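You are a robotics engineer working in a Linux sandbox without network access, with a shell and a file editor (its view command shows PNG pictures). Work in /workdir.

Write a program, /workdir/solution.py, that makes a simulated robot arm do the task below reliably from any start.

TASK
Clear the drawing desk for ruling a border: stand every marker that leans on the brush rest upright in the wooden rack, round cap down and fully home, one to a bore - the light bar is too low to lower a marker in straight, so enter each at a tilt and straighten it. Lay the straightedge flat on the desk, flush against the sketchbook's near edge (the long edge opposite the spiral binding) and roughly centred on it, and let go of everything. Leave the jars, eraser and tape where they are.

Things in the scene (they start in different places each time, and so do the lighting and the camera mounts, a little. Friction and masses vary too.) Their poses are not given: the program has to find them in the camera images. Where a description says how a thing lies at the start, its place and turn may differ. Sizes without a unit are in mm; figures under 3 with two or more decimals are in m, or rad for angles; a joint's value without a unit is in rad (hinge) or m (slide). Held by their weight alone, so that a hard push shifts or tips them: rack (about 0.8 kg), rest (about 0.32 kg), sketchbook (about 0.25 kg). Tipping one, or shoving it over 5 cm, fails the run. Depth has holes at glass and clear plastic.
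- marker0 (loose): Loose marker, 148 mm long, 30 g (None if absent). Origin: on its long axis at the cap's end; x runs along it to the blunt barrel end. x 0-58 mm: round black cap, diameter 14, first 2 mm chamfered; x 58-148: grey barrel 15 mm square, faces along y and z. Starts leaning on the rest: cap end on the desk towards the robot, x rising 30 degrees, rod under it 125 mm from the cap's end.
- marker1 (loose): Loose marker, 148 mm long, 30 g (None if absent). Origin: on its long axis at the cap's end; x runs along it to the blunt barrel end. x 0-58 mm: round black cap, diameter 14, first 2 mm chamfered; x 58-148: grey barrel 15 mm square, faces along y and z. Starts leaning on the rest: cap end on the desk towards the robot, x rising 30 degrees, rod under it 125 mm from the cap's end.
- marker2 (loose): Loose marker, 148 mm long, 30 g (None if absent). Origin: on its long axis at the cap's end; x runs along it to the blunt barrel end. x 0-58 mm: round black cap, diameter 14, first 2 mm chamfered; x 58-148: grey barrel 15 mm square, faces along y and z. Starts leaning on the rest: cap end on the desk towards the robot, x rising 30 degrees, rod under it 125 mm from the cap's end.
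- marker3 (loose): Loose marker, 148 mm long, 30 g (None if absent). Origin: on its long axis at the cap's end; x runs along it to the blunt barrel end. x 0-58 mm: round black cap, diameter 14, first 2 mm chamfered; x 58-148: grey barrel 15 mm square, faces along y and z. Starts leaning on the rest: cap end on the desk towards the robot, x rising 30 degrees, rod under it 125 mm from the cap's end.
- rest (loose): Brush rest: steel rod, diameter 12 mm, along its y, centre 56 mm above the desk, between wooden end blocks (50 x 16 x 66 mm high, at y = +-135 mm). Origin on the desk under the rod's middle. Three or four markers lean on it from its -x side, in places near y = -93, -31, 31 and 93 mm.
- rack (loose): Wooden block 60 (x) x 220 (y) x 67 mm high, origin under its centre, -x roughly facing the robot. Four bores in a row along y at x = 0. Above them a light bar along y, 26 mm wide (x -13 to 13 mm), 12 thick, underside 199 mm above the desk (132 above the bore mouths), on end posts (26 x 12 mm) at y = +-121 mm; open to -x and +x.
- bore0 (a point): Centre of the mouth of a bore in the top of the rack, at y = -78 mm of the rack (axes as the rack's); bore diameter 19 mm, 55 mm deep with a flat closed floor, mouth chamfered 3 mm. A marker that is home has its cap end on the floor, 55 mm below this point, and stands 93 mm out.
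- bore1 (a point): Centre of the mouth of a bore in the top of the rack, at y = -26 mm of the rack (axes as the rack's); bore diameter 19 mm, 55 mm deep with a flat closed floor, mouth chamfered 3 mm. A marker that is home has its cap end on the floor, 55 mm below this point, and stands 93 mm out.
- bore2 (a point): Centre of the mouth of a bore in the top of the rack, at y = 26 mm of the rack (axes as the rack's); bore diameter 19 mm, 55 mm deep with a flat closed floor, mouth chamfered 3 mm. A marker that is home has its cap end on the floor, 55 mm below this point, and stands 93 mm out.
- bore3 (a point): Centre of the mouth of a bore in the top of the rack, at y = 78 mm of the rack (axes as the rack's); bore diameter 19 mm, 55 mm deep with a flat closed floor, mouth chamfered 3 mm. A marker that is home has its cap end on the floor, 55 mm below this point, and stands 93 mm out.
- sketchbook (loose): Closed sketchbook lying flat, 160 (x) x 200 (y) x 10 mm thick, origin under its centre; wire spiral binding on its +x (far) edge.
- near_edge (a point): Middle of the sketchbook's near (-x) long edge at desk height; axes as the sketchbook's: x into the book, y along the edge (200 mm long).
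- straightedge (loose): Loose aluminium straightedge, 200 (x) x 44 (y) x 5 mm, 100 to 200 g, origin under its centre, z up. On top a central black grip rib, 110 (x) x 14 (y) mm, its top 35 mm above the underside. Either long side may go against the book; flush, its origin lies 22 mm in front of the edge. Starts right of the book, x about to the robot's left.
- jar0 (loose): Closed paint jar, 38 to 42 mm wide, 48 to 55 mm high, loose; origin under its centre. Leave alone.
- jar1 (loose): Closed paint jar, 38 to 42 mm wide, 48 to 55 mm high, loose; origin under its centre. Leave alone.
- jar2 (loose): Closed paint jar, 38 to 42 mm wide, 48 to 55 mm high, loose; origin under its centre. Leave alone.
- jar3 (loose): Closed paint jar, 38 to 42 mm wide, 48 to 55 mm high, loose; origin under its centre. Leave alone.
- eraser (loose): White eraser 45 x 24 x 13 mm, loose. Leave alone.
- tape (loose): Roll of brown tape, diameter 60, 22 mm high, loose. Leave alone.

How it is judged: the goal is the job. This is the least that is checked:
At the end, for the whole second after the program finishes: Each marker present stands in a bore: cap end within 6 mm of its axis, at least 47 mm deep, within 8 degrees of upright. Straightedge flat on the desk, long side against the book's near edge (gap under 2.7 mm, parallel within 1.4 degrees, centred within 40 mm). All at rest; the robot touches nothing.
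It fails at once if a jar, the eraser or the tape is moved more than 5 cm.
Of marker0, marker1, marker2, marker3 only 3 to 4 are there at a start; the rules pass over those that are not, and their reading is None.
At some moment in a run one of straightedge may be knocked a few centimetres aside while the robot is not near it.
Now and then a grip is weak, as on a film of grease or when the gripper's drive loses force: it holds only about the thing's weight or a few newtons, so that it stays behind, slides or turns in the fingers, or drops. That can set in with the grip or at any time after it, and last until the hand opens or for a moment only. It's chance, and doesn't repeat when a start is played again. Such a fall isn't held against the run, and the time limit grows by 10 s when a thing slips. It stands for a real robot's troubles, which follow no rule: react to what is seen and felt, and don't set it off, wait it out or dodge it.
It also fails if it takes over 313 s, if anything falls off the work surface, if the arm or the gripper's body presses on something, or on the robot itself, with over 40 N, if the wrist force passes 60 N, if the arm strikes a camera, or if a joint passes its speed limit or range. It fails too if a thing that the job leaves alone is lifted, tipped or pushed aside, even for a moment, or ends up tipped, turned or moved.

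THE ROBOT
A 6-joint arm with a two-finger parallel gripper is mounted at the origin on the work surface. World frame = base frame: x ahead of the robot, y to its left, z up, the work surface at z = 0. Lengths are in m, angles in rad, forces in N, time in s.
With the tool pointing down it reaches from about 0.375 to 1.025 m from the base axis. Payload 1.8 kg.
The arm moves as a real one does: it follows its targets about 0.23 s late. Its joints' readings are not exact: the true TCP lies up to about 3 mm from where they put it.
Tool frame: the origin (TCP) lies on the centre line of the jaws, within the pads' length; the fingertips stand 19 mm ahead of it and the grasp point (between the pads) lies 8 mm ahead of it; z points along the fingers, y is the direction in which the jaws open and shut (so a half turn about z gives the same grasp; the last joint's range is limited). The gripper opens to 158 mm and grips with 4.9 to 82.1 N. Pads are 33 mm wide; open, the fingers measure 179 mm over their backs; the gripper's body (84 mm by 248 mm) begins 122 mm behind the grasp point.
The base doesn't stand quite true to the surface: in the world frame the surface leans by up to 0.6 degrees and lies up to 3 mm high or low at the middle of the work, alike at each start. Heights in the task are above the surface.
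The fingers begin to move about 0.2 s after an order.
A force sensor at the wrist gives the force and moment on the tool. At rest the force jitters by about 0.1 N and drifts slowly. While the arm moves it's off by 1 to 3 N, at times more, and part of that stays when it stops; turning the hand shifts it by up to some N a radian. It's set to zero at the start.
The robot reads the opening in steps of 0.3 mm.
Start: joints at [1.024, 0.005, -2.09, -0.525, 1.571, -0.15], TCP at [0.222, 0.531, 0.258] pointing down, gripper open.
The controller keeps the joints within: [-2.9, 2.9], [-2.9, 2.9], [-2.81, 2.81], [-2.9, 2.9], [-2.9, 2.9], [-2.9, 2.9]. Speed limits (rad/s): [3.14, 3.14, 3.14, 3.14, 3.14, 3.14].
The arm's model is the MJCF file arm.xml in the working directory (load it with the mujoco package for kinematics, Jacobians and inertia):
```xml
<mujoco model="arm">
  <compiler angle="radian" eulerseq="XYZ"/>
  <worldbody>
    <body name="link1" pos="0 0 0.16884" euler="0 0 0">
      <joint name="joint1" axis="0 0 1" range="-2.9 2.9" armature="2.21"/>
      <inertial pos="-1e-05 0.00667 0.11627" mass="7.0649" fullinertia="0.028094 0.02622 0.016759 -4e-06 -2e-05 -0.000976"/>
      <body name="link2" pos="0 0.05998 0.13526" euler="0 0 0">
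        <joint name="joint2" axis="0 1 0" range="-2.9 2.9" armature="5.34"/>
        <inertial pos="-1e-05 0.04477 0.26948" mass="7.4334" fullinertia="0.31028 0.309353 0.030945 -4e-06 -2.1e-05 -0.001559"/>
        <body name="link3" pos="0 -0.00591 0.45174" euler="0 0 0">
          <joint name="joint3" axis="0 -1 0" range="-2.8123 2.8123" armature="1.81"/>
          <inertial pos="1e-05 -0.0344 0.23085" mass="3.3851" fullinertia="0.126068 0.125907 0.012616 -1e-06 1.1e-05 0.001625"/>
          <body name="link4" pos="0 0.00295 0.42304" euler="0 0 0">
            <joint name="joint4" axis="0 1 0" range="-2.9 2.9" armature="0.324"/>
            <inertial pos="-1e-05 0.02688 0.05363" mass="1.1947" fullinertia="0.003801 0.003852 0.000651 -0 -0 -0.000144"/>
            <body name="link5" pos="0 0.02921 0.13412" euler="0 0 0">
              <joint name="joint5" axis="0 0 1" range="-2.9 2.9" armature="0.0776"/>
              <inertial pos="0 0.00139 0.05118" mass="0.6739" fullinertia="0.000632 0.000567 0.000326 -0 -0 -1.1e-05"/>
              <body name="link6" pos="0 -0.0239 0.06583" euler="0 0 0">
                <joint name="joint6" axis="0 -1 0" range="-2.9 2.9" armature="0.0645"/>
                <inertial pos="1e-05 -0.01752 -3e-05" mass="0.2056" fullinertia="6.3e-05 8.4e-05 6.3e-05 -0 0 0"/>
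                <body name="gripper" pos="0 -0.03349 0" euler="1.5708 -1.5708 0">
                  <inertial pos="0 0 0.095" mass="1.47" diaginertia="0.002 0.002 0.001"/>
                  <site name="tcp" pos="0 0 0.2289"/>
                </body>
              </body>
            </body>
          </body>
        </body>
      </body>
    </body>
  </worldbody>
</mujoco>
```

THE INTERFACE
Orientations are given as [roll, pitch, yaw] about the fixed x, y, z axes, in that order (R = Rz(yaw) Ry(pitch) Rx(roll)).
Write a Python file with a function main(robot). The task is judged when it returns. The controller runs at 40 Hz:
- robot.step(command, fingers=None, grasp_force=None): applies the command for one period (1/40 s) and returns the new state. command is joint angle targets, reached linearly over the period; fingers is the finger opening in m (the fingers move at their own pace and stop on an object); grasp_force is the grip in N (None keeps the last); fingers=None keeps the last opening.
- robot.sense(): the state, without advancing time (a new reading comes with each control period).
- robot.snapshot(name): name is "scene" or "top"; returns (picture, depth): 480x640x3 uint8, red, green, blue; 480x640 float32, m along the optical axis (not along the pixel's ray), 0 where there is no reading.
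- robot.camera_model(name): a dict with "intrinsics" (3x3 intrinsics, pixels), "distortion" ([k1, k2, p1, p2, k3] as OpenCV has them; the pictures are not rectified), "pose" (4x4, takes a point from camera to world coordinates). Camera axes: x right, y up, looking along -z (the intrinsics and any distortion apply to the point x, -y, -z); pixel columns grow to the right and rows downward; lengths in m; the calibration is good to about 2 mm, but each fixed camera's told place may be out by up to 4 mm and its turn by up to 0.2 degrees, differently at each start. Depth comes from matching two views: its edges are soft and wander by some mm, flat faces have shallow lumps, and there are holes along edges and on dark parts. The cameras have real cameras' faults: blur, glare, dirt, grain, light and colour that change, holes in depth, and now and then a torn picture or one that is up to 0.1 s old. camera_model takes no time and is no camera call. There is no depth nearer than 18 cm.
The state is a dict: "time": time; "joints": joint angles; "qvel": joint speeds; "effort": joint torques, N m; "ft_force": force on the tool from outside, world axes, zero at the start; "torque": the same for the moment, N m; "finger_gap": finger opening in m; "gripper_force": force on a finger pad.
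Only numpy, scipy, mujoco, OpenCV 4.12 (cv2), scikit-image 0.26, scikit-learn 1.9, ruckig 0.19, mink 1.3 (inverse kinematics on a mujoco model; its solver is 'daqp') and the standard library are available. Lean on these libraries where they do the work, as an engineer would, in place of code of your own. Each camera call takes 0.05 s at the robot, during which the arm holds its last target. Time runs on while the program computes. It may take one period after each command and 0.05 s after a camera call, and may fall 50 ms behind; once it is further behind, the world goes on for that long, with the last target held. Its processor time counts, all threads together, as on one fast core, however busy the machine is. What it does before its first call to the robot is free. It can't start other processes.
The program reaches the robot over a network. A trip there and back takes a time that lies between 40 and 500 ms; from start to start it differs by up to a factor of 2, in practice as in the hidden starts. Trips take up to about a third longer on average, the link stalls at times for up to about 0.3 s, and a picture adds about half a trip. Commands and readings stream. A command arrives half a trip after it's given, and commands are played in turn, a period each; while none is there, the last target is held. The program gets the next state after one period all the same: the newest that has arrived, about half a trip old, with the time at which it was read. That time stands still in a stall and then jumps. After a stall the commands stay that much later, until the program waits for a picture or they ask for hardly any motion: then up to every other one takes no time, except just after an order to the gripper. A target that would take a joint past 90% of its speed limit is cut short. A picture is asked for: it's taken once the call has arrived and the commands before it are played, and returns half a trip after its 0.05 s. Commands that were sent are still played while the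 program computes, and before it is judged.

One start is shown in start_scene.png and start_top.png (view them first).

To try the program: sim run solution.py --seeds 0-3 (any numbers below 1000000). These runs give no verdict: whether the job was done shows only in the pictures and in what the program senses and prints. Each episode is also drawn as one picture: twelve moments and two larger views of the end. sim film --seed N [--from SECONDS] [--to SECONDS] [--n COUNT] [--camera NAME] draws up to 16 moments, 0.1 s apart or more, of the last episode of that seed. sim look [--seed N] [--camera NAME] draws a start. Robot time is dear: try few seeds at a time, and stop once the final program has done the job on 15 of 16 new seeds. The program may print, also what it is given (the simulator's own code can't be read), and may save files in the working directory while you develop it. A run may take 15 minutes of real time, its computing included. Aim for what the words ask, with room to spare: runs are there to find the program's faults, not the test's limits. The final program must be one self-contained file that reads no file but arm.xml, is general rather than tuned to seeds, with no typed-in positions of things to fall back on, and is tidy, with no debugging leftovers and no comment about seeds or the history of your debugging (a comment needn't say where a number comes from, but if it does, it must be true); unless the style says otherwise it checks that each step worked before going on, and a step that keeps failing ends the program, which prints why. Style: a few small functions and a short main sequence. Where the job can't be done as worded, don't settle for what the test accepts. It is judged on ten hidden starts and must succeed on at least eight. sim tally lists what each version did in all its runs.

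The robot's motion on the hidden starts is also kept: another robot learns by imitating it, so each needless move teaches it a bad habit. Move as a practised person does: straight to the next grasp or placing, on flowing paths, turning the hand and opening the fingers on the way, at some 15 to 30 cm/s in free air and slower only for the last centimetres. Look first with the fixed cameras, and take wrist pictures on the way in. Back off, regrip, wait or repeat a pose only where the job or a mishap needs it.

View /workdir/start_scene.png

View /workdir/start_top.png

```bash
cd /workdir; ls -la; cat arm.xml | head -5; sim --help; nproc; which python python3; python3 -c "import matplotlib; print(1)"
```

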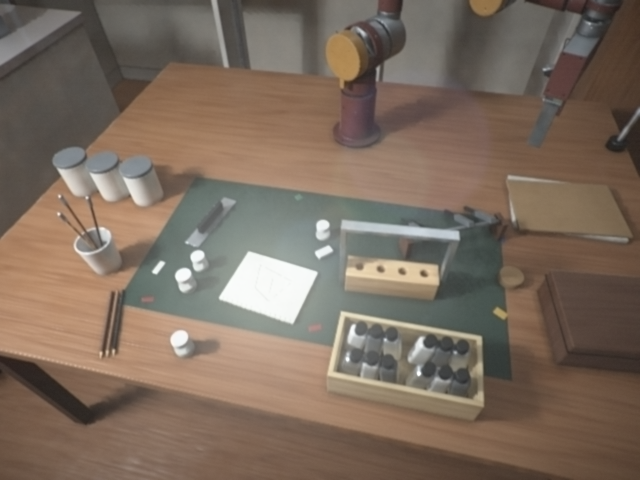

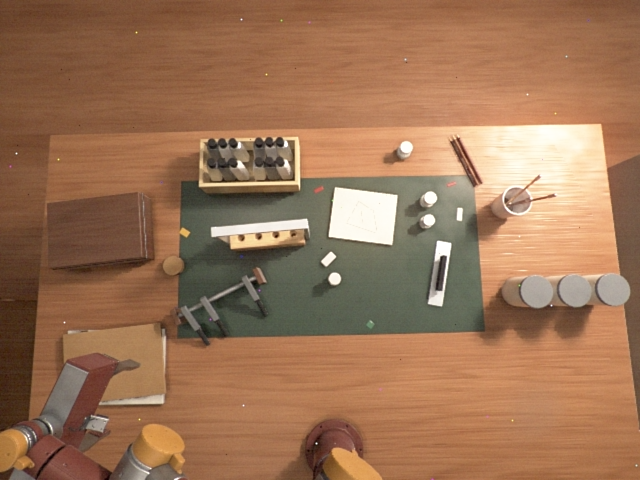

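```text
total 724
drwxr-xr-x  3 agent agent   4096 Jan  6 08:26 .
drwxr-xr-x 23 root  root    4096 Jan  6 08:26 ..
-rw-r--r--  1 agent agent   2087 Jan  1  1970 arm.xml
drwxr-xr-x  2 agent agent   4096 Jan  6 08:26 pics
-rw-r--r--  1 agent agent 319861 Jan  1  1970 start_scene.png
-rw-r--r--  1 agent agent 400029 Jan  1  1970 start_top.png
<mujoco model="arm">
  <compiler angle="radian" eulerseq="XYZ"/>
  <worldbody>
    <body name="link1" pos="0 0 0.16884" euler="0 0 0">
      <joint name="joint1" axis="0 0 1" range="-2.9 2.9" armature="2.21"/>
usage: sim [-h] {run,look,film,tally} ...

positional arguments:
  {run,look,film,tally}

options:
  -h, --help            show this help message and exit
4
/bin/python
/bin/python3
Traceback (most recent call last):
  File "<string>", line 1, in <module>
    import matplotlib; print(1)
    ^^^^^^^^^^^^^^^^^
ModuleNotFoundError: No module named 'matplotlib'
```

```bash
cd /workdir; sim run --help; sim look --help; sim film --help; sim tally; ls pics; python -V; python -c "import PIL; print('pil')"
cat > grab.py <<'E'
import numpy as np, pickle, time, os
def main(robot):
    d={}
    s=robot.sense(); print(s)
    for n in ('top','scene'):
        d[n+'_m']=robot.camera_model(n)
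        d[n]=[]
    for i in range(4):
        for n in ('top','scene'):
            d[n].append(robot.snapshot(n)); print(robot.sense()['time'])
    print(d['top_m'],d['scene_m'])
    os.makedirs('data',exist_ok=True)
    pickle.dump(d,open('data/g_%d.pkl'%(time.time()*1000),'wb'))
E
sim run grab.py --seeds 0-3; ls data pics
```

```text
usage: sim run [-h] [--seeds SEEDS] [--film] program

positional arguments:
  program

options:
  -h, --help     show this help message and exit
  --seeds SEEDS
  --film
usage: sim look [-h] [--seed SEED] [--camera CAMERA]

options:
  -h, --help       show this help message and exit
  --seed SEED
  --camera CAMERA
usage: sim film [-h] [--seed SEED] [--from START] [--to STOP] [--n N]
                [--camera CAMERA]

options:
  -h, --help       show this help message and exit
  --seed SEED
  --from START
  --to STOP
  --n N
  --camera CAMERA
no runs yet
Python 3.13.15
pil
seed 0: ran (2.48 s)
  peaks (forces smoothed over 0.04 s; joint_speed as a share of its limit): {'wrist_N': 0.73, 'joint_speed': 0.0}
  printed:
    {'time': 0.0, 'joints': array([ 1.02463084,  0.00558161, -2.09974317, -0.5187156 ,  1.57098167,
           -0.15052525]), 'qvel': array([-3.27808546e-03,  6.58422390e-03, -9.49329401e-03,  4.90149531e-03,
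           -6.33964638e-03,  5.29292849e-06]), 'effort': array([-2.31196356e-01, -3.84340347e+01,  2.36334990e+01, -5.37301383e+00,
           -2.63907217e-02,  1.18033443e-02]), 'ft_force': array([0., 0., 0.]), 'torque': array([-6.07989976e-05, -8.55461320e-04,  5.17477449e-04]), 'gripper_force': 0.0, 'finger_gap': 0.15779800000000002}
    0.1167
    0.2667
    0.4167
    0.5583
    0.7083
    0.8583
    1.0083
    1.15
    {'intrinsics': array([[390.05,   0.  , 321.43],
           [  0.  , 389.66, 240.47],
           [  0.  ,   0.  ,   1.  ]]), 'distortion': array([-5.334e-02,  6.130e-02,  9.000e-05,  2.300e-04, -2.032e-02]), 'pose': array([[-5.90073494e-03,  9.92294973e-01, -1.23757291e-01,
             4.68853414e-01],
           [-9.99982347e-01, -5.94182419e-03,  3.70765152e-05,
             6.44513978e-03],
           [-6.98553227e-04,  1.23755325e-01,  9.92312517e-01,
             1.19831948e+00],
           [ 0.00000000e+00,  0.00000000e+00,  0.00000000e+00,
             1.00000000e+00]])} {'intrinsics': array([[422.92,   0.  , 319.5 ],
           [  0.  , 422.92, 239.5 ],
           [  0.  ,   0.  ,   1.  ]]), 'distortion': array([-0.05,  0.06,  0.  ,  0.  ,  0.  ]), 'pose': array([[-0.20097366, -0.7543154 ,  0.62499429,  1.28631949],
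           [ 0.97954683, -0.16118154,  0.12045134,  0.15497533],
           [ 0.00987925,  0.63641872,  0.7712805 ,  0.90884818],
           [ 0.        ,  0.        ,  0.        ,  1.        ]])}
seed 1: ran (2.68 s)
  peaks (forces smoothed over 0.04 s; joint_speed as a share of its limit): {'wrist_N': 0.73, 'joint_speed': 0.0}
  printed:
    {'time': 0.0, 'joints': array([ 1.02464212,  0.00559195, -2.0997589 , -0.51872683,  1.57098486,
           -0.15049541]), 'qvel': array([-0.004818  ,  0.00766975, -0.00916486,  0.00573561, -0.00205456,
            0.00194831]), 'effort': array([-2.24766332e-01, -3.84729170e+01,  2.36481746e+01, -5.36861036e+00,
            6.37524941e-03,  2.75551444e-02]), 'ft_force': array([0., 0., 0.]), 'torque': array([0.00991528, 0.00660981, 0.00373619]), 'gripper_force': 0.0, 'finger_gap': 0.15779800000000002}
    0.1333
    0.3083
    0.475
    0.65
    0.825
    0.9917
    1.1667
    1.3333
    {'intrinsics': array([[390.05,   0.  , 321.43],
           [  0.  , 389.66, 240.47],
           [  0.  ,   0.  ,   1.  ]]), 'distortion': array([-5.334e-02,  6.130e-02,  9.000e-05,  2.300e-04, -2.032e-02]), 'pose': array([[-0.02010035,  0.99097088, -0.13256205,  0.45402875],
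           [-0.99978589, -0.02057442, -0.00220733,  0.01619888],
           [-0.00491479,  0.1324893 ,  0.99117225,  1.22113083],
           [ 0.        ,  0.        ,  0.        ,  1.        ]])} {'intrinsics': array([[422.92,   0.  , 319.5 ],
           [  0.  , 422.92, 239.5 ],
           [  0.  ,   0.  ,   1.  ]]), 'distortion': array([-0.05,  0.06,  0.  ,  0.  ,  0.  ]), 'pose': array([[-0.15738549, -0.75037009,  0.64200821,  1.287914  ],
           [ 0.98748273, -0.12641174,  0.09432881,  0.13307988],
           [ 0.01037586,  0.648818  ,  0.76087288,  0.87231129],
           [ 0.        ,  0.        ,  0.        ,  1.        ]])}
seed 2: ran (2.29 s)
  peaks (forces smoothed over 0.04 s; joint_speed as a share of its limit): {'wrist_N': 0.73, 'joint_speed': 0.0}
  printed:
    {'time': 0.0, 'joints': array([ 1.0246573 ,  0.00559233, -2.09975164, -0.51871665,  1.57097258,
           -0.15048636]), 'qvel': array([-0.00509569,  0.00627943, -0.0058472 ,  0.00663173, -0.00313356,
           -0.00163211]), 'effort': array([-2.31089836e-01, -3.84990542e+01,  2.36323402e+01, -5.37360494e+00,
           -2.37001959e-02, -2.14162005e-02]), 'ft_force': array([0., 0., 0.]), 'torque': array([-0.00015221,  0.00144047,  0.00108625]), 'gripper_force': 0.0, 'finger_gap': 0.15779800000000002}
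    0.1
    0.225
    0.35
    0.475
    0.6
    0.7167
    0.85
    0.9667
    {'intrinsics': array([[390.05,   0.  , 321.43],
           [  0.  , 389.66, 240.47],
           [  0.  ,   0.  ,   1.  ]]), 'distortion': array([-5.334e-02,  6.130e-02,  9.000e-05,  2.300e-04, -2.032e-02]), 'pose': array([[ 0.01505651,  0.99175894, -0.12723017,  0.46373279],
           [-0.99958914,  0.01803347,  0.02227878,  0.03410207],
           [ 0.02438958,  0.12684245,  0.99162298,  1.22416744],
           [ 0.        ,  0.        ,  0.        ,  1.        ]])} {'intrinsics': array([[422.92,   0.  , 319.5 ],
           [  0.  , 422.92, 239.5 ],
           [  0.  ,   0.  ,   1.  ]]), 'distortion': array([-0.05,  0.06,  0.  ,  0.  ,  0.  ]), 'pose': array([[-0.20263977, -0.75020223,  0.62939156,  1.30615595],
           [ 0.97919681, -0.14832618,  0.1384664 ,  0.15955543],
           [-0.01052256,  0.64435701,  0.76465242,  0.89643131],
           [ 0.        ,  0.        ,  0.        ,  1.        ]])}
seed 3: ran (2.48 s)
  peaks (forces smoothed over 0.04 s; joint_speed as a share of its limit): {'wrist_N': 0.73, 'joint_speed': 0.0}
  printed:
    {'time': 0.0, 'joints': array([ 1.02464636,  0.0055903 , -2.09976291, -0.51871793,  1.57100004,
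           -0.15050136]), 'qvel': array([-0.00546242,  0.00838982, -0.00701958,  0.00707501, -0.00492278,
           -0.00110917]), 'effort': array([-2.55907112e-01, -3.85429671e+01,  2.36256602e+01, -5.34033893e+00,
           -9.70799489e-03, -4.30944443e-03]), 'ft_force': array([0., 0., 0.]), 'torque': array([-0.00780575,  0.0012226 ,  0.00595052]), 'gripper_force': 0.0, 'finger_gap': 0.15779800000000002}
    0.1167
    0.2583
    0.4083
    0.5583
    0.7083
    0.85
    1.0
    1.15
    {'intrinsics': array([[390.05,   0.  , 321.43],
           [  0.  , 389.66, 240.47],
           [  0.  ,   0.  ,   1.  ]]), 'distortion': array([-5.334e-02,  6.130e-02,  9.000e-05,  2.300e-04, -2.032e-02]), 'pose': array([[ 0.02313612,  0.99493038, -0.09786861,  0.47700664],
           [-0.99966253,  0.02186667, -0.0140239 ,  0.0171758 ],
           [-0.01181274,  0.09816004,  0.99510053,  1.22533086],
           [ 0.        ,  0.        ,  0.        ,  1.        ]])} {'intrinsics': array([[422.92,   0.  , 319.5 ],
           [  0.  , 422.92, 239.5 ],
           [  0.  ,   0.  ,   1.  ]]), 'distortion': array([-0.05,  0.06,  0.  ,  0.  ,  0.  ]), 'pose': array([[-1.91053224e-01, -7.52850050e-01,  6.29853529e-01,
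             1.30473921e+00],
           [ 9.81579497e-01, -1.46143250e-01,  1.23060316e-01,
             1.43659884e-01],
           [-5.97123393e-04,  6.41762381e-01,  7.66903312e-01,
             8.97529779e-01],
           [ 0.00000000e+00,  0.00000000e+00,  0.00000000e+00,
             1.00000000e+00]])}
4 run
data:
g_1799223997524.pkl
g_1799223997590.pkl
g_1799223997629.pkl
g_1799223997819.pkl

pics:
```

```bash
cd /workdir; ls -R . | head -30; cat > v.py <<'E'
import pickle,glob,cv2,numpy as np,sys
fs=sorted(glob.glob('data/g_*'))
for i,f in enumerate(fs):
    d=pickle.load(open(f,'rb'))
    out=[]
    for n,(x0,y0) in (('top',(150,120)),('scene',(170,150))):
        im,z=d[n][0]
        c=cv2.resize(im[y0:y0+240,x0:x0+360,::-1],None,fx=2.6,fy=2.6,interpolation=cv2.INTER_CUBIC)
        m=d[n+'_m'];K=m['intrinsics'];T=m['pose']
        u,v=np.meshgrid(np.arange(640.),np.arange(480.))
        p=cv2.undistortPoints(np.stack([u,v],-1).reshape(-1,1,2),K,m['distortion']).reshape(480,640,2)
        P=np.stack([p[...,0]*z,-p[...,1]*z,-z],-1)@T[:3,:3].T+T[:3,3]
        h=cv2.applyColorMap(np.clip((P[...,2]+.01)/.1*255,0,255).astype(np.uint8),cv2.COLORMAP_TURBO);h[z==0]=0
        h=cv2.resize(h[y0:y0+240,x0:x0+360],None,fx=2.6,fy=2.6,interpolation=cv2.INTER_NEAREST)
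        out.append(np.hstack([c,h]))
    cv2.imwrite('pics/v%d.png'%i,np.vstack(out))
E
python v.py; sim look --seed 0 --camera x
```

View /workdir/pics/v0.png

View /workdir/pics/v1.png

```text
.:
arm.xml
data
grab.py
pics
start_scene.png
start_top.png

./data:
g_1799223997524.pkl
g_1799223997590.pkl
g_1799223997629.pkl
g_1799223997819.pkl

./pics:
refused: cameras: scene, top
```

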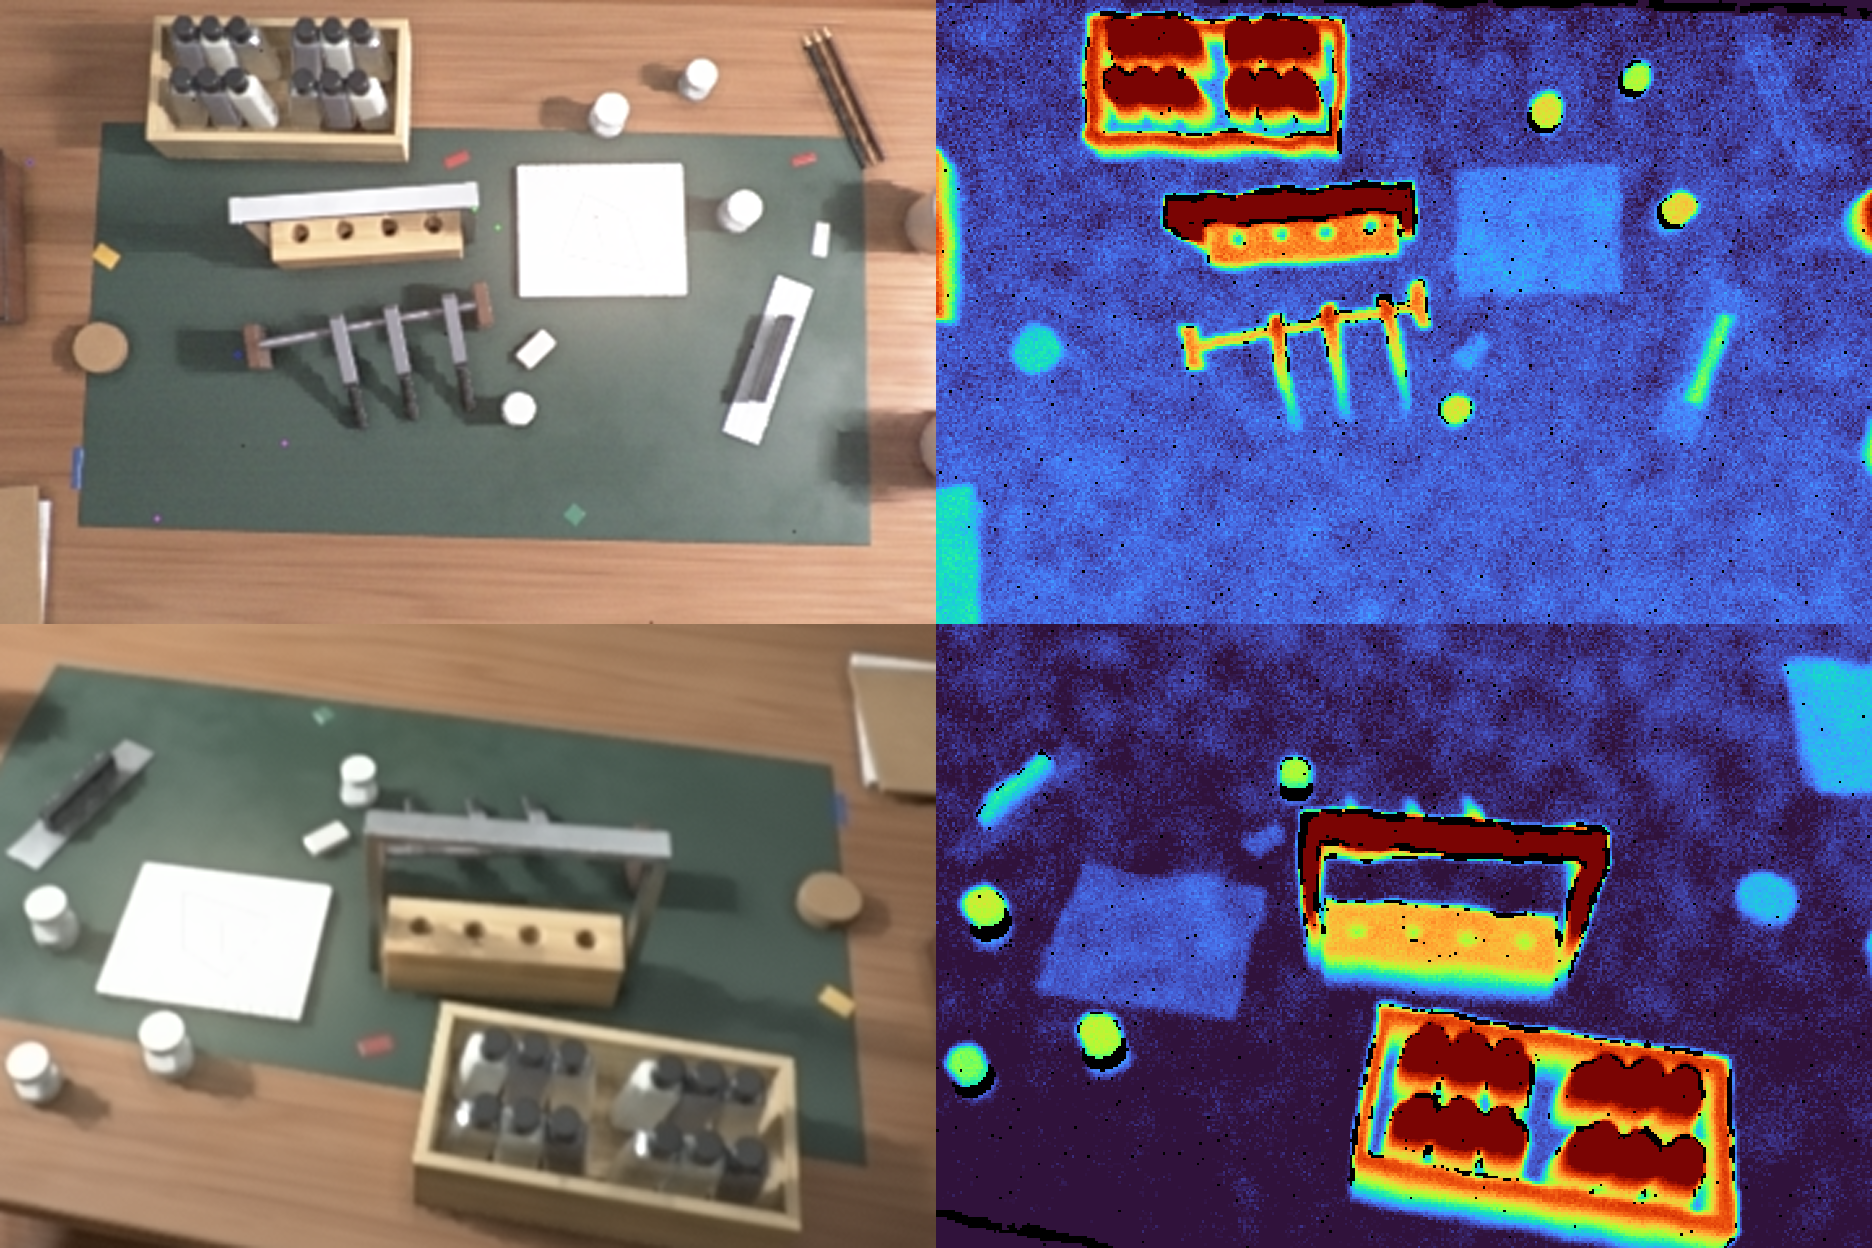

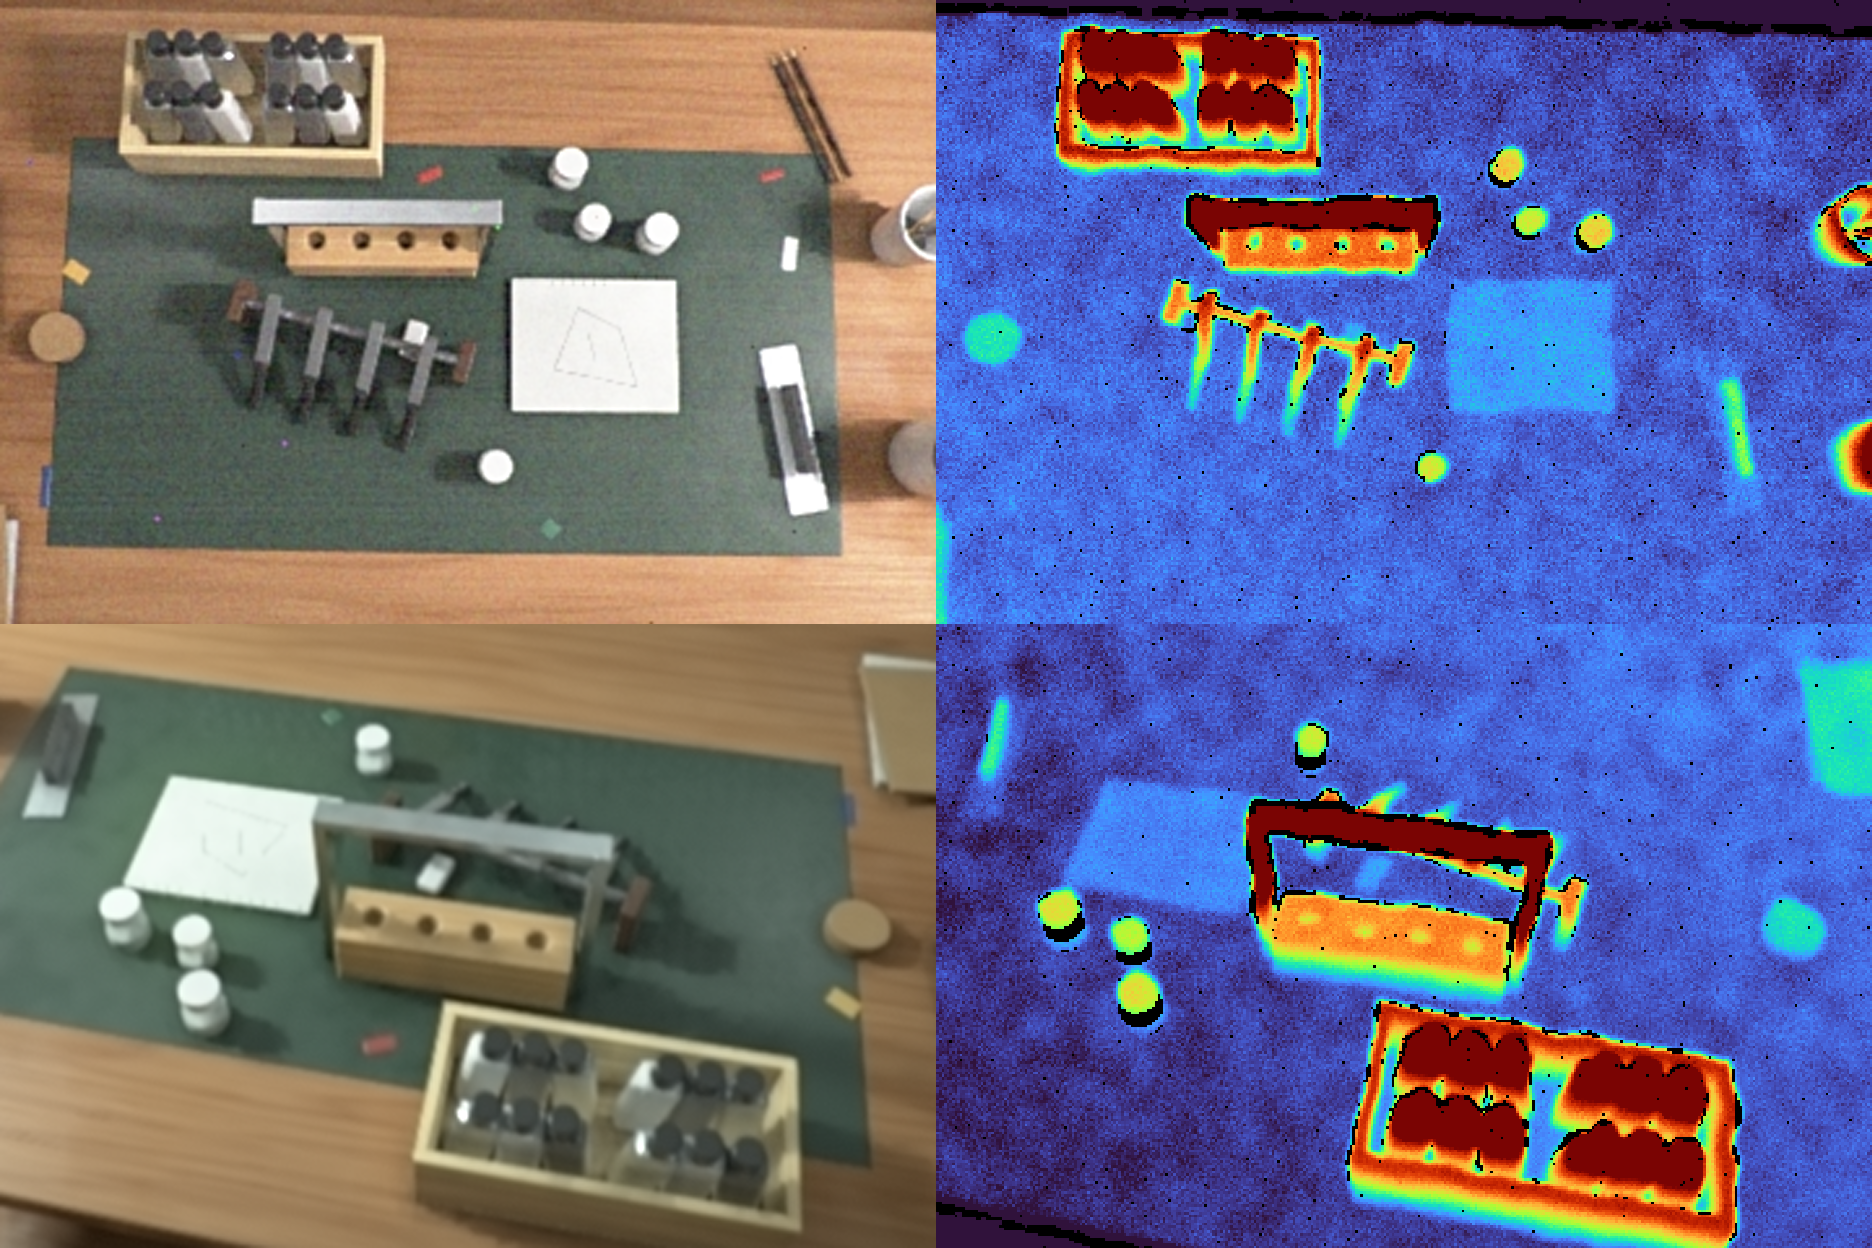

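```bash
cd /workdir; sim run grab.py --seeds 4-15 | grep -c ran
cat > kin.py <<'E'
import numpy as np, mujoco
from scipy.spatial.transform import Rotation as Rot
M=mujoco.MjModel.from_xml_path('arm.xml'); D=mujoco.MjData(M)
def fk(q):
    D.qpos[:]=q; mujoco.mj_kinematics(M,D); return D.site_xpos[0].copy(), D.site_xmat[0].reshape(3,3).copy()
def ik(p,R,q):
    q=np.array(q,float);J=np.zeros((6,6))
    for _ in range(50):
        a,b=fk(q); mujoco.mj_comPos(M,D); mujoco.mj_jacSite(M,D,J[:3],J[3:],0)
        e=np.r_[p-a,Rot.from_matrix(R@b.T).as_rotvec()]
        if np.abs(e).max()<1e-6:break
        d=np.linalg.solve(J.T@J+1e-6*np.eye(6),J.T@e); q+=d*min(1,.3/np.abs(d).max())
    return q
E
cat > probe.py <<E
$(cat kin.py)
import pickle,time
def main(robot):
    q=robot.sense()['joints']; log=[]; shots=[]
    def go(p,R,T,f):
        nonlocal q
        q1=ik(np.array(p),R,q)
        for t in list(np.linspace(0,1,int(T*40)))+[1]*50:
            c=q+(q1-q)*(10*t**3-15*t**4+6*t**5); log.append((c,robot.step(c,f,20)))
        q=q1
        shots.append((robot.sense(),[robot.snapshot('top') for _ in range(2)],[robot.snapshot('scene') for _ in range(2)]))
    R0=fk(q)[1]; print(R0)
    Rd=np.diag([1.,-1,-1])
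    if (Rd.T@R0)[0,0]<0: Rd=np.diag([-1.,1,-1])
    Ry=lambda a:Rot.from_euler('y',a,degrees=True).as_matrix()
    go([.65,.1,.5],Ry(-80)@Rd,3,.158)
    go([.65,.1,.5],Ry(-80)@Rd,.5,.045)
    go([.65,.1,.5],Ry(-80)@Rd,.5,.015)
    go([.65,.1,.5],Ry(-80)@Rd@Rot.from_euler('z',90,degrees=True).as_matrix(),2,.015)
    go([.65,.1,.35],Ry(-45)@Rd,2,.015)
    go([.65,.1,.32],Ry(-45)@Rd,2,.015)
    pickle.dump((log,shots,robot.camera_model('top'),robot.camera_model('scene')),open('data/probe.pkl','wb'))
E
sim run probe.py --seeds 0
cat > v2.py <<'E'
import pickle,glob,cv2,numpy as np
fs=sorted(glob.glob('data/g_*'));o=[]
for f in fs:
    d=pickle.load(open(f,'rb'));o.append(cv2.resize(d['top'][0][0][130:350,150:510,::-1],None,fx=1.35,fy=1.35,interpolation=cv2.INTER_CUBIC))
cv2.imwrite('pics/all.png',np.vstack([np.hstack(o[i:i+4]) for i in range(0,16,4)]))
log,shots,_,_=pickle.load(open('data/probe.pkl','rb'))
cv2.imwrite('pics/pr.png',np.vstack([np.hstack([s[k][0][0][:,:,::-1] for s in (shots[i] for i in I)]) for I in ([0,1,2],[3,4,5]) for k in (1,2)]))
E
python v2.py; ls pics
```

View /workdir/pics/all.png

View /workdir/pics/pr.png

```text
12
seed 0: ran (22.43 s)
  peaks (forces smoothed over 0.04 s; joint_speed as a share of its limit): {'wrist_N': 1.07, 'joint_speed': 0.46}
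  printed:
    [[ 0.38533846  0.9227373  -0.00837485]
     [ 0.92264334 -0.38542097 -0.01341419]
     [-0.01560561 -0.002558   -0.99987495]]
seed 0 drawn, picture: /workdir/pics/film_17_0.png
1 run
all.png
film_17_0.png
pr.png
v0.png
v1.png
v2.png
v3.png
```

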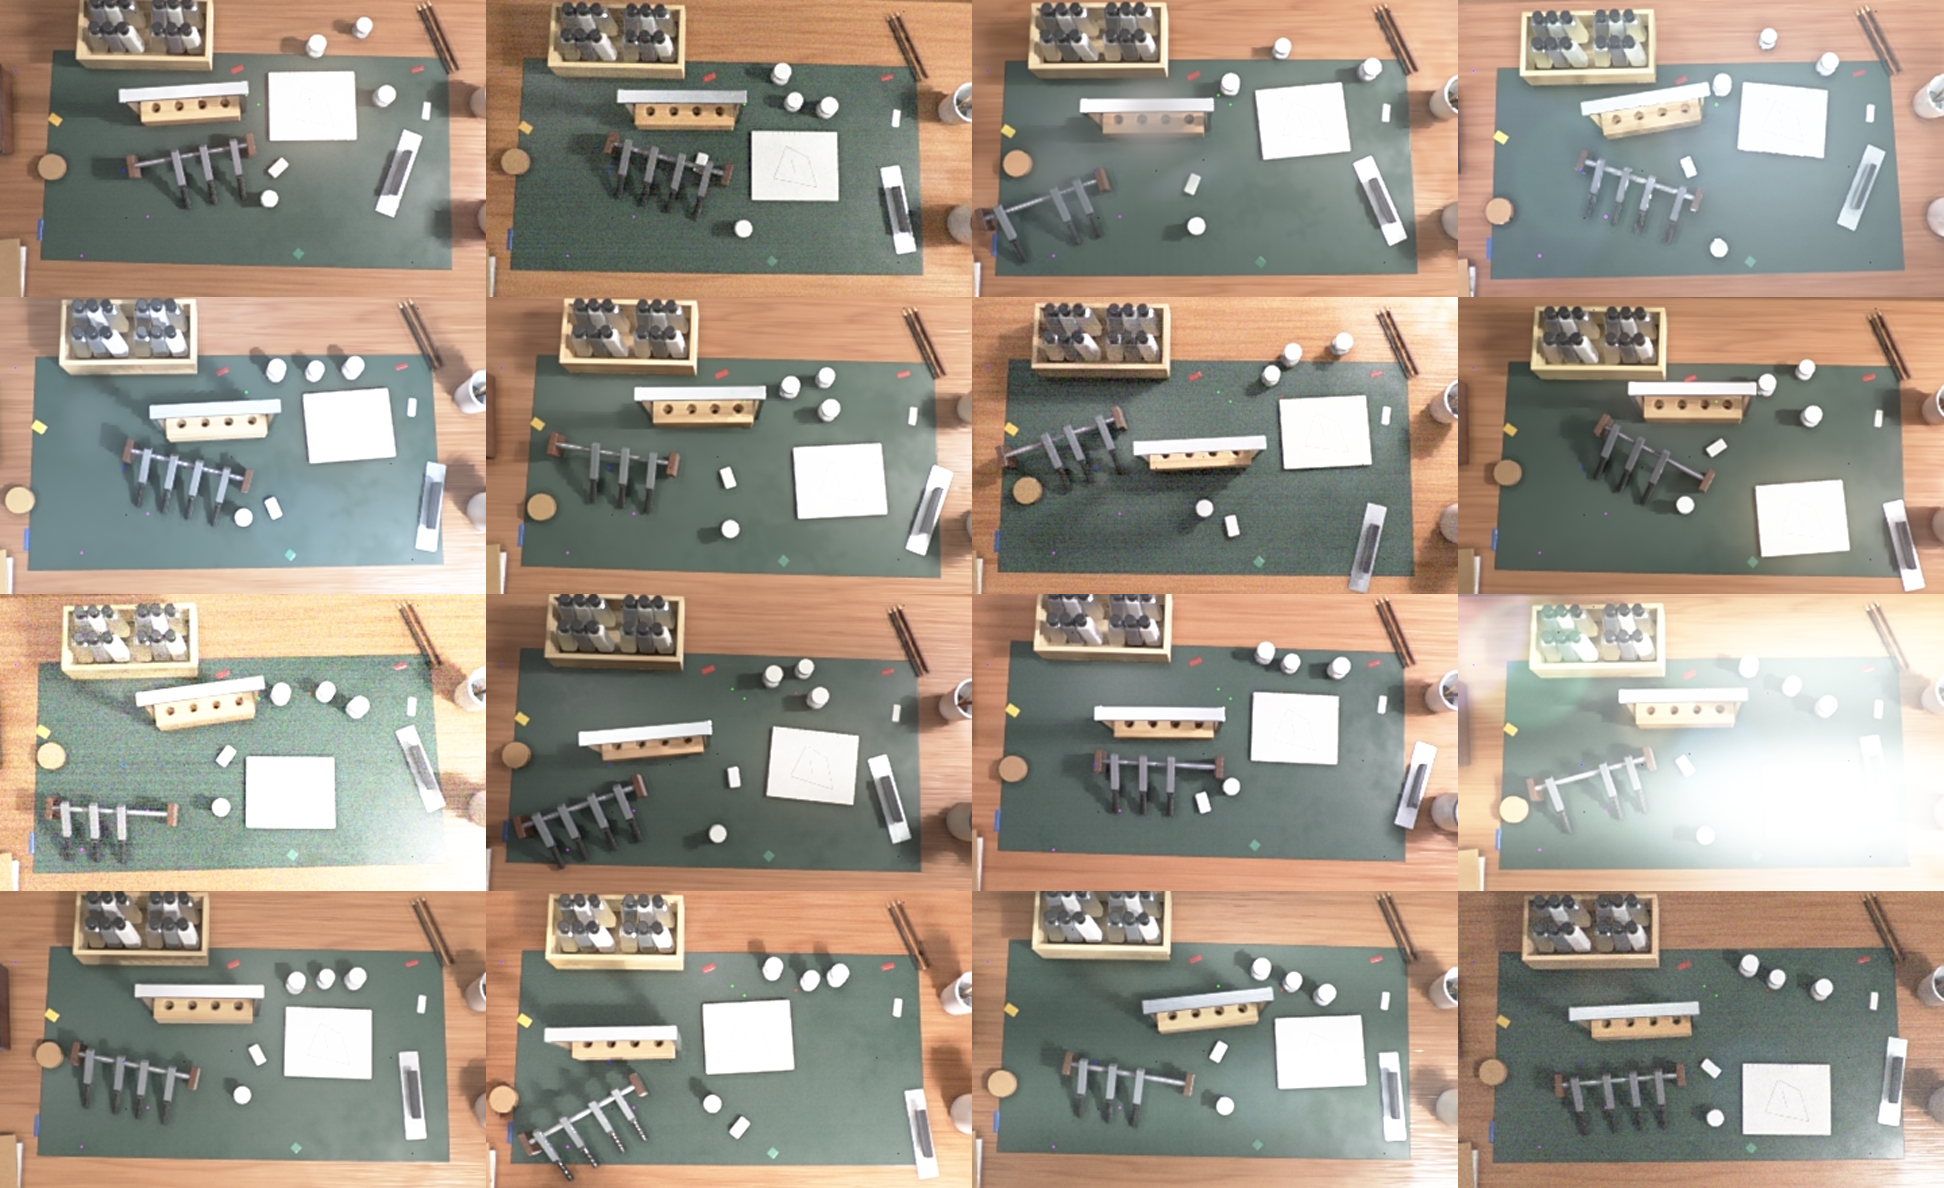

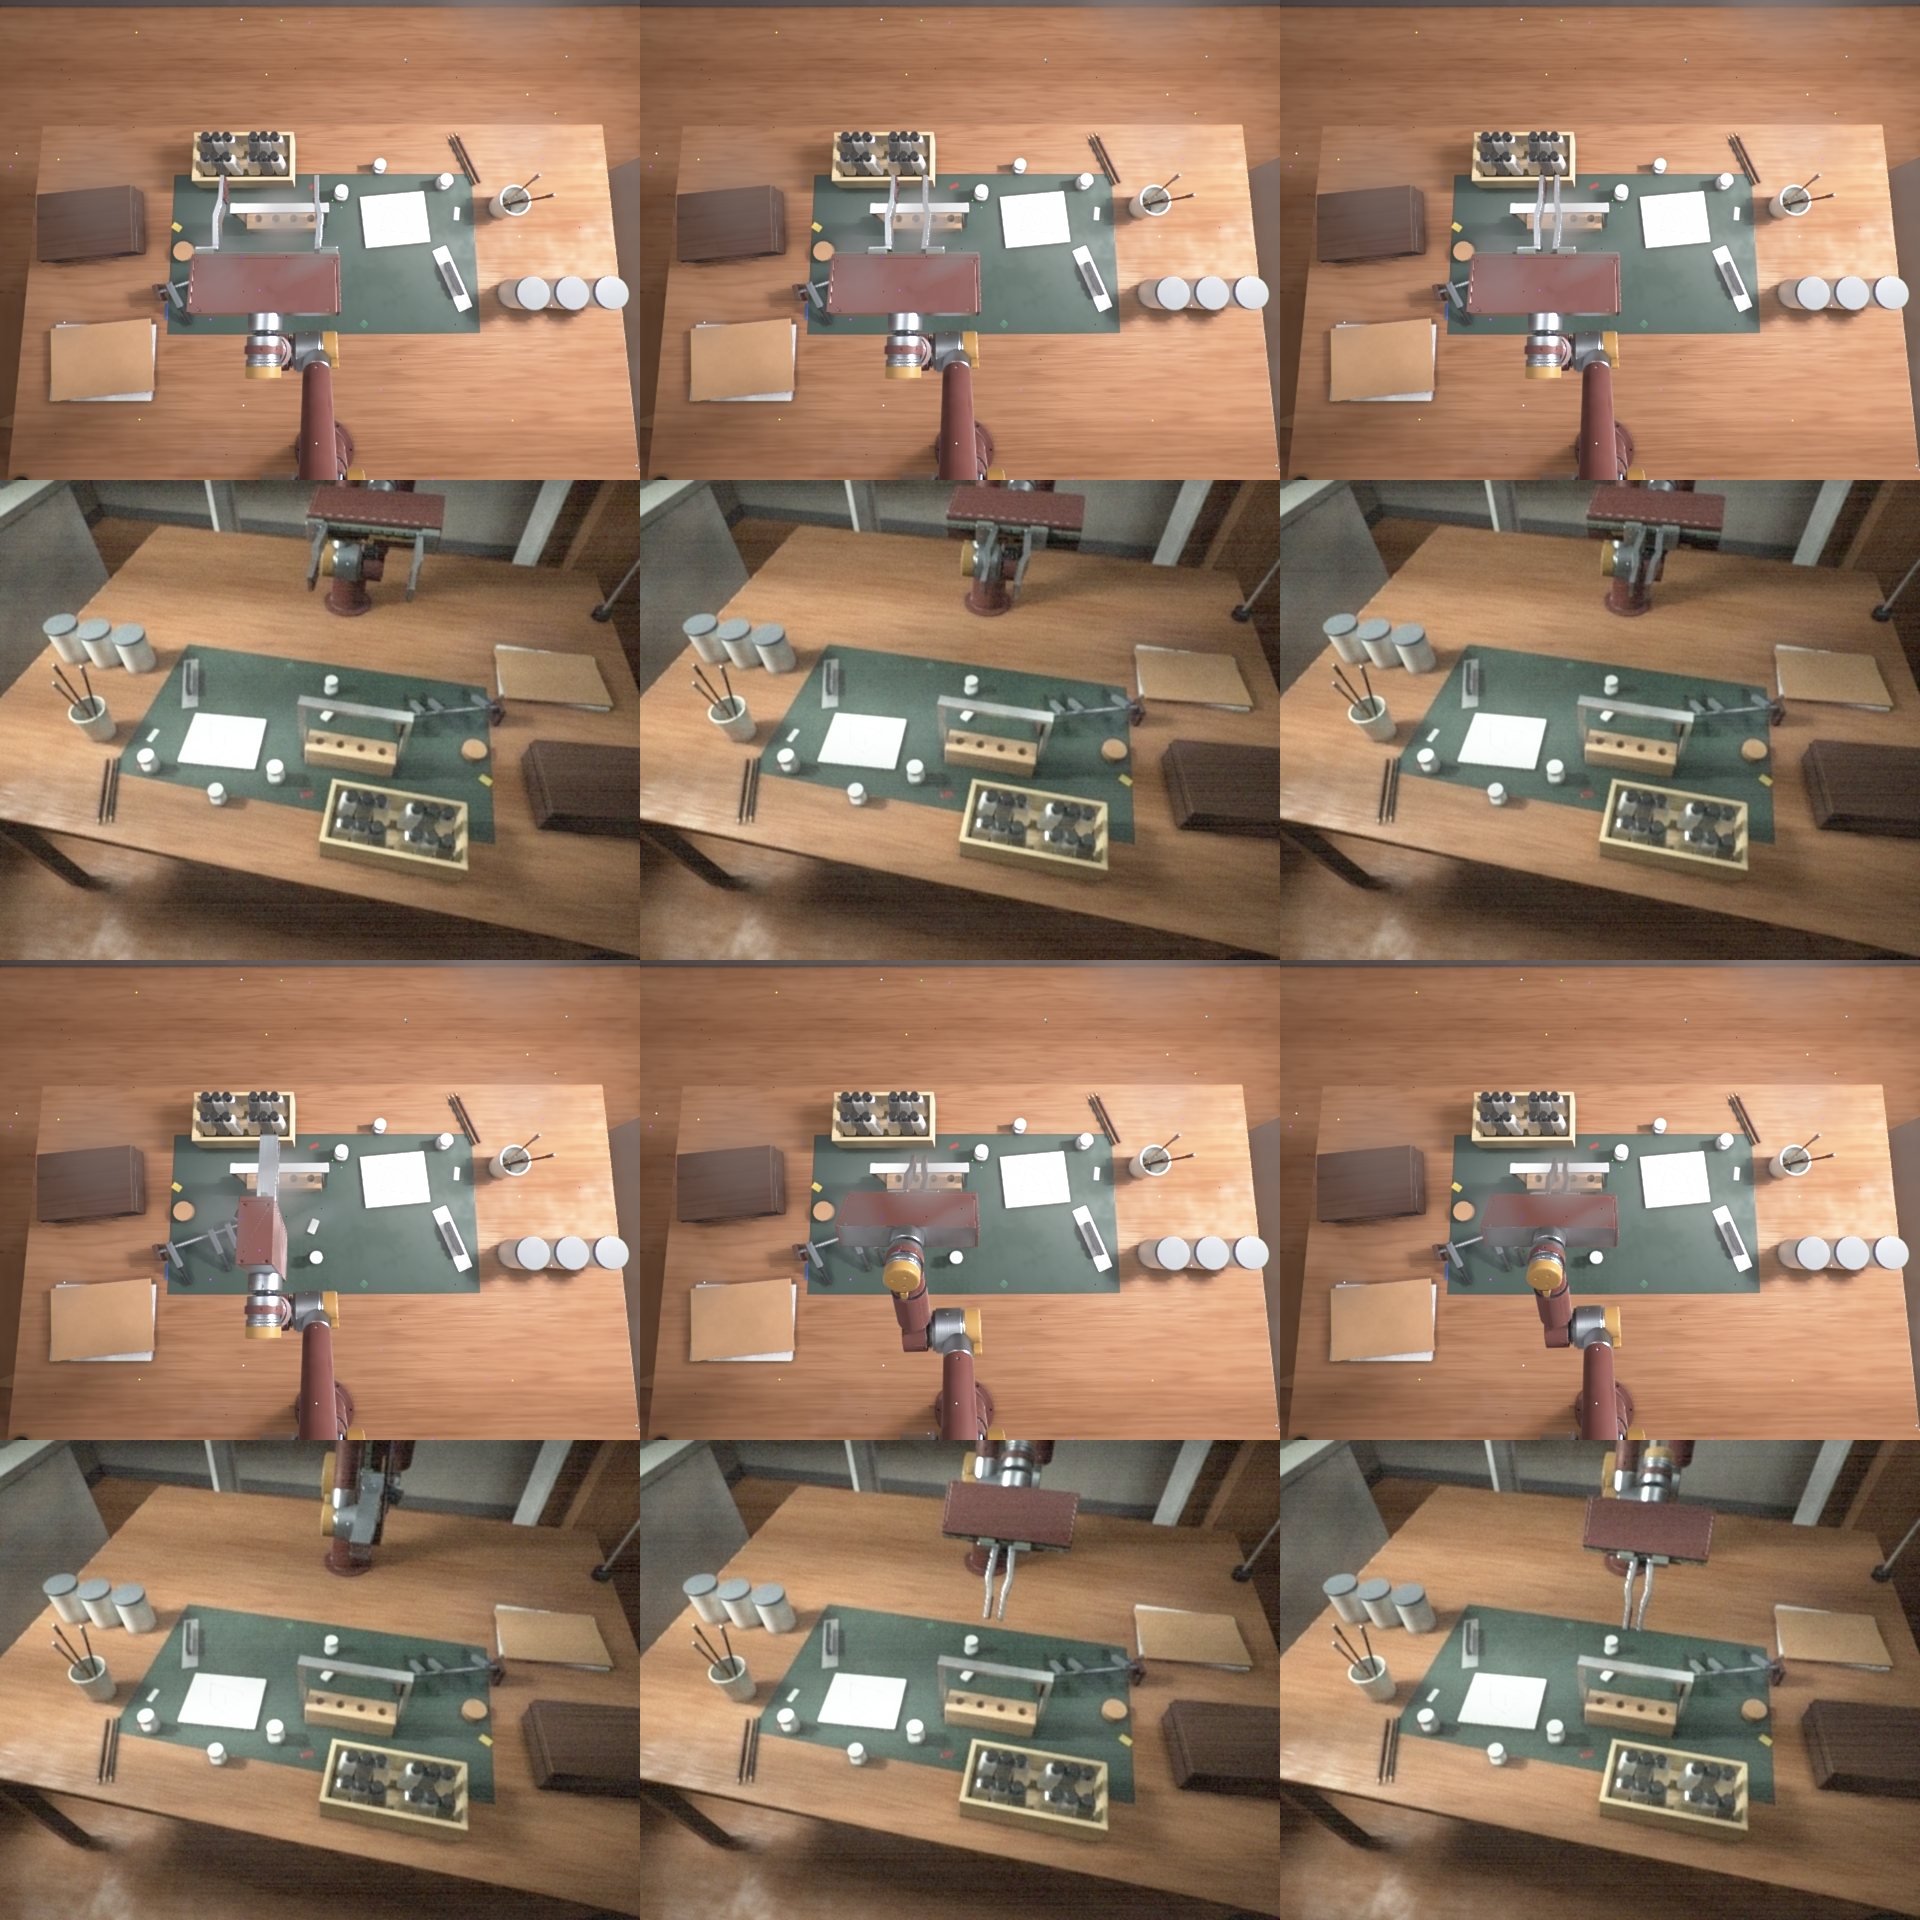

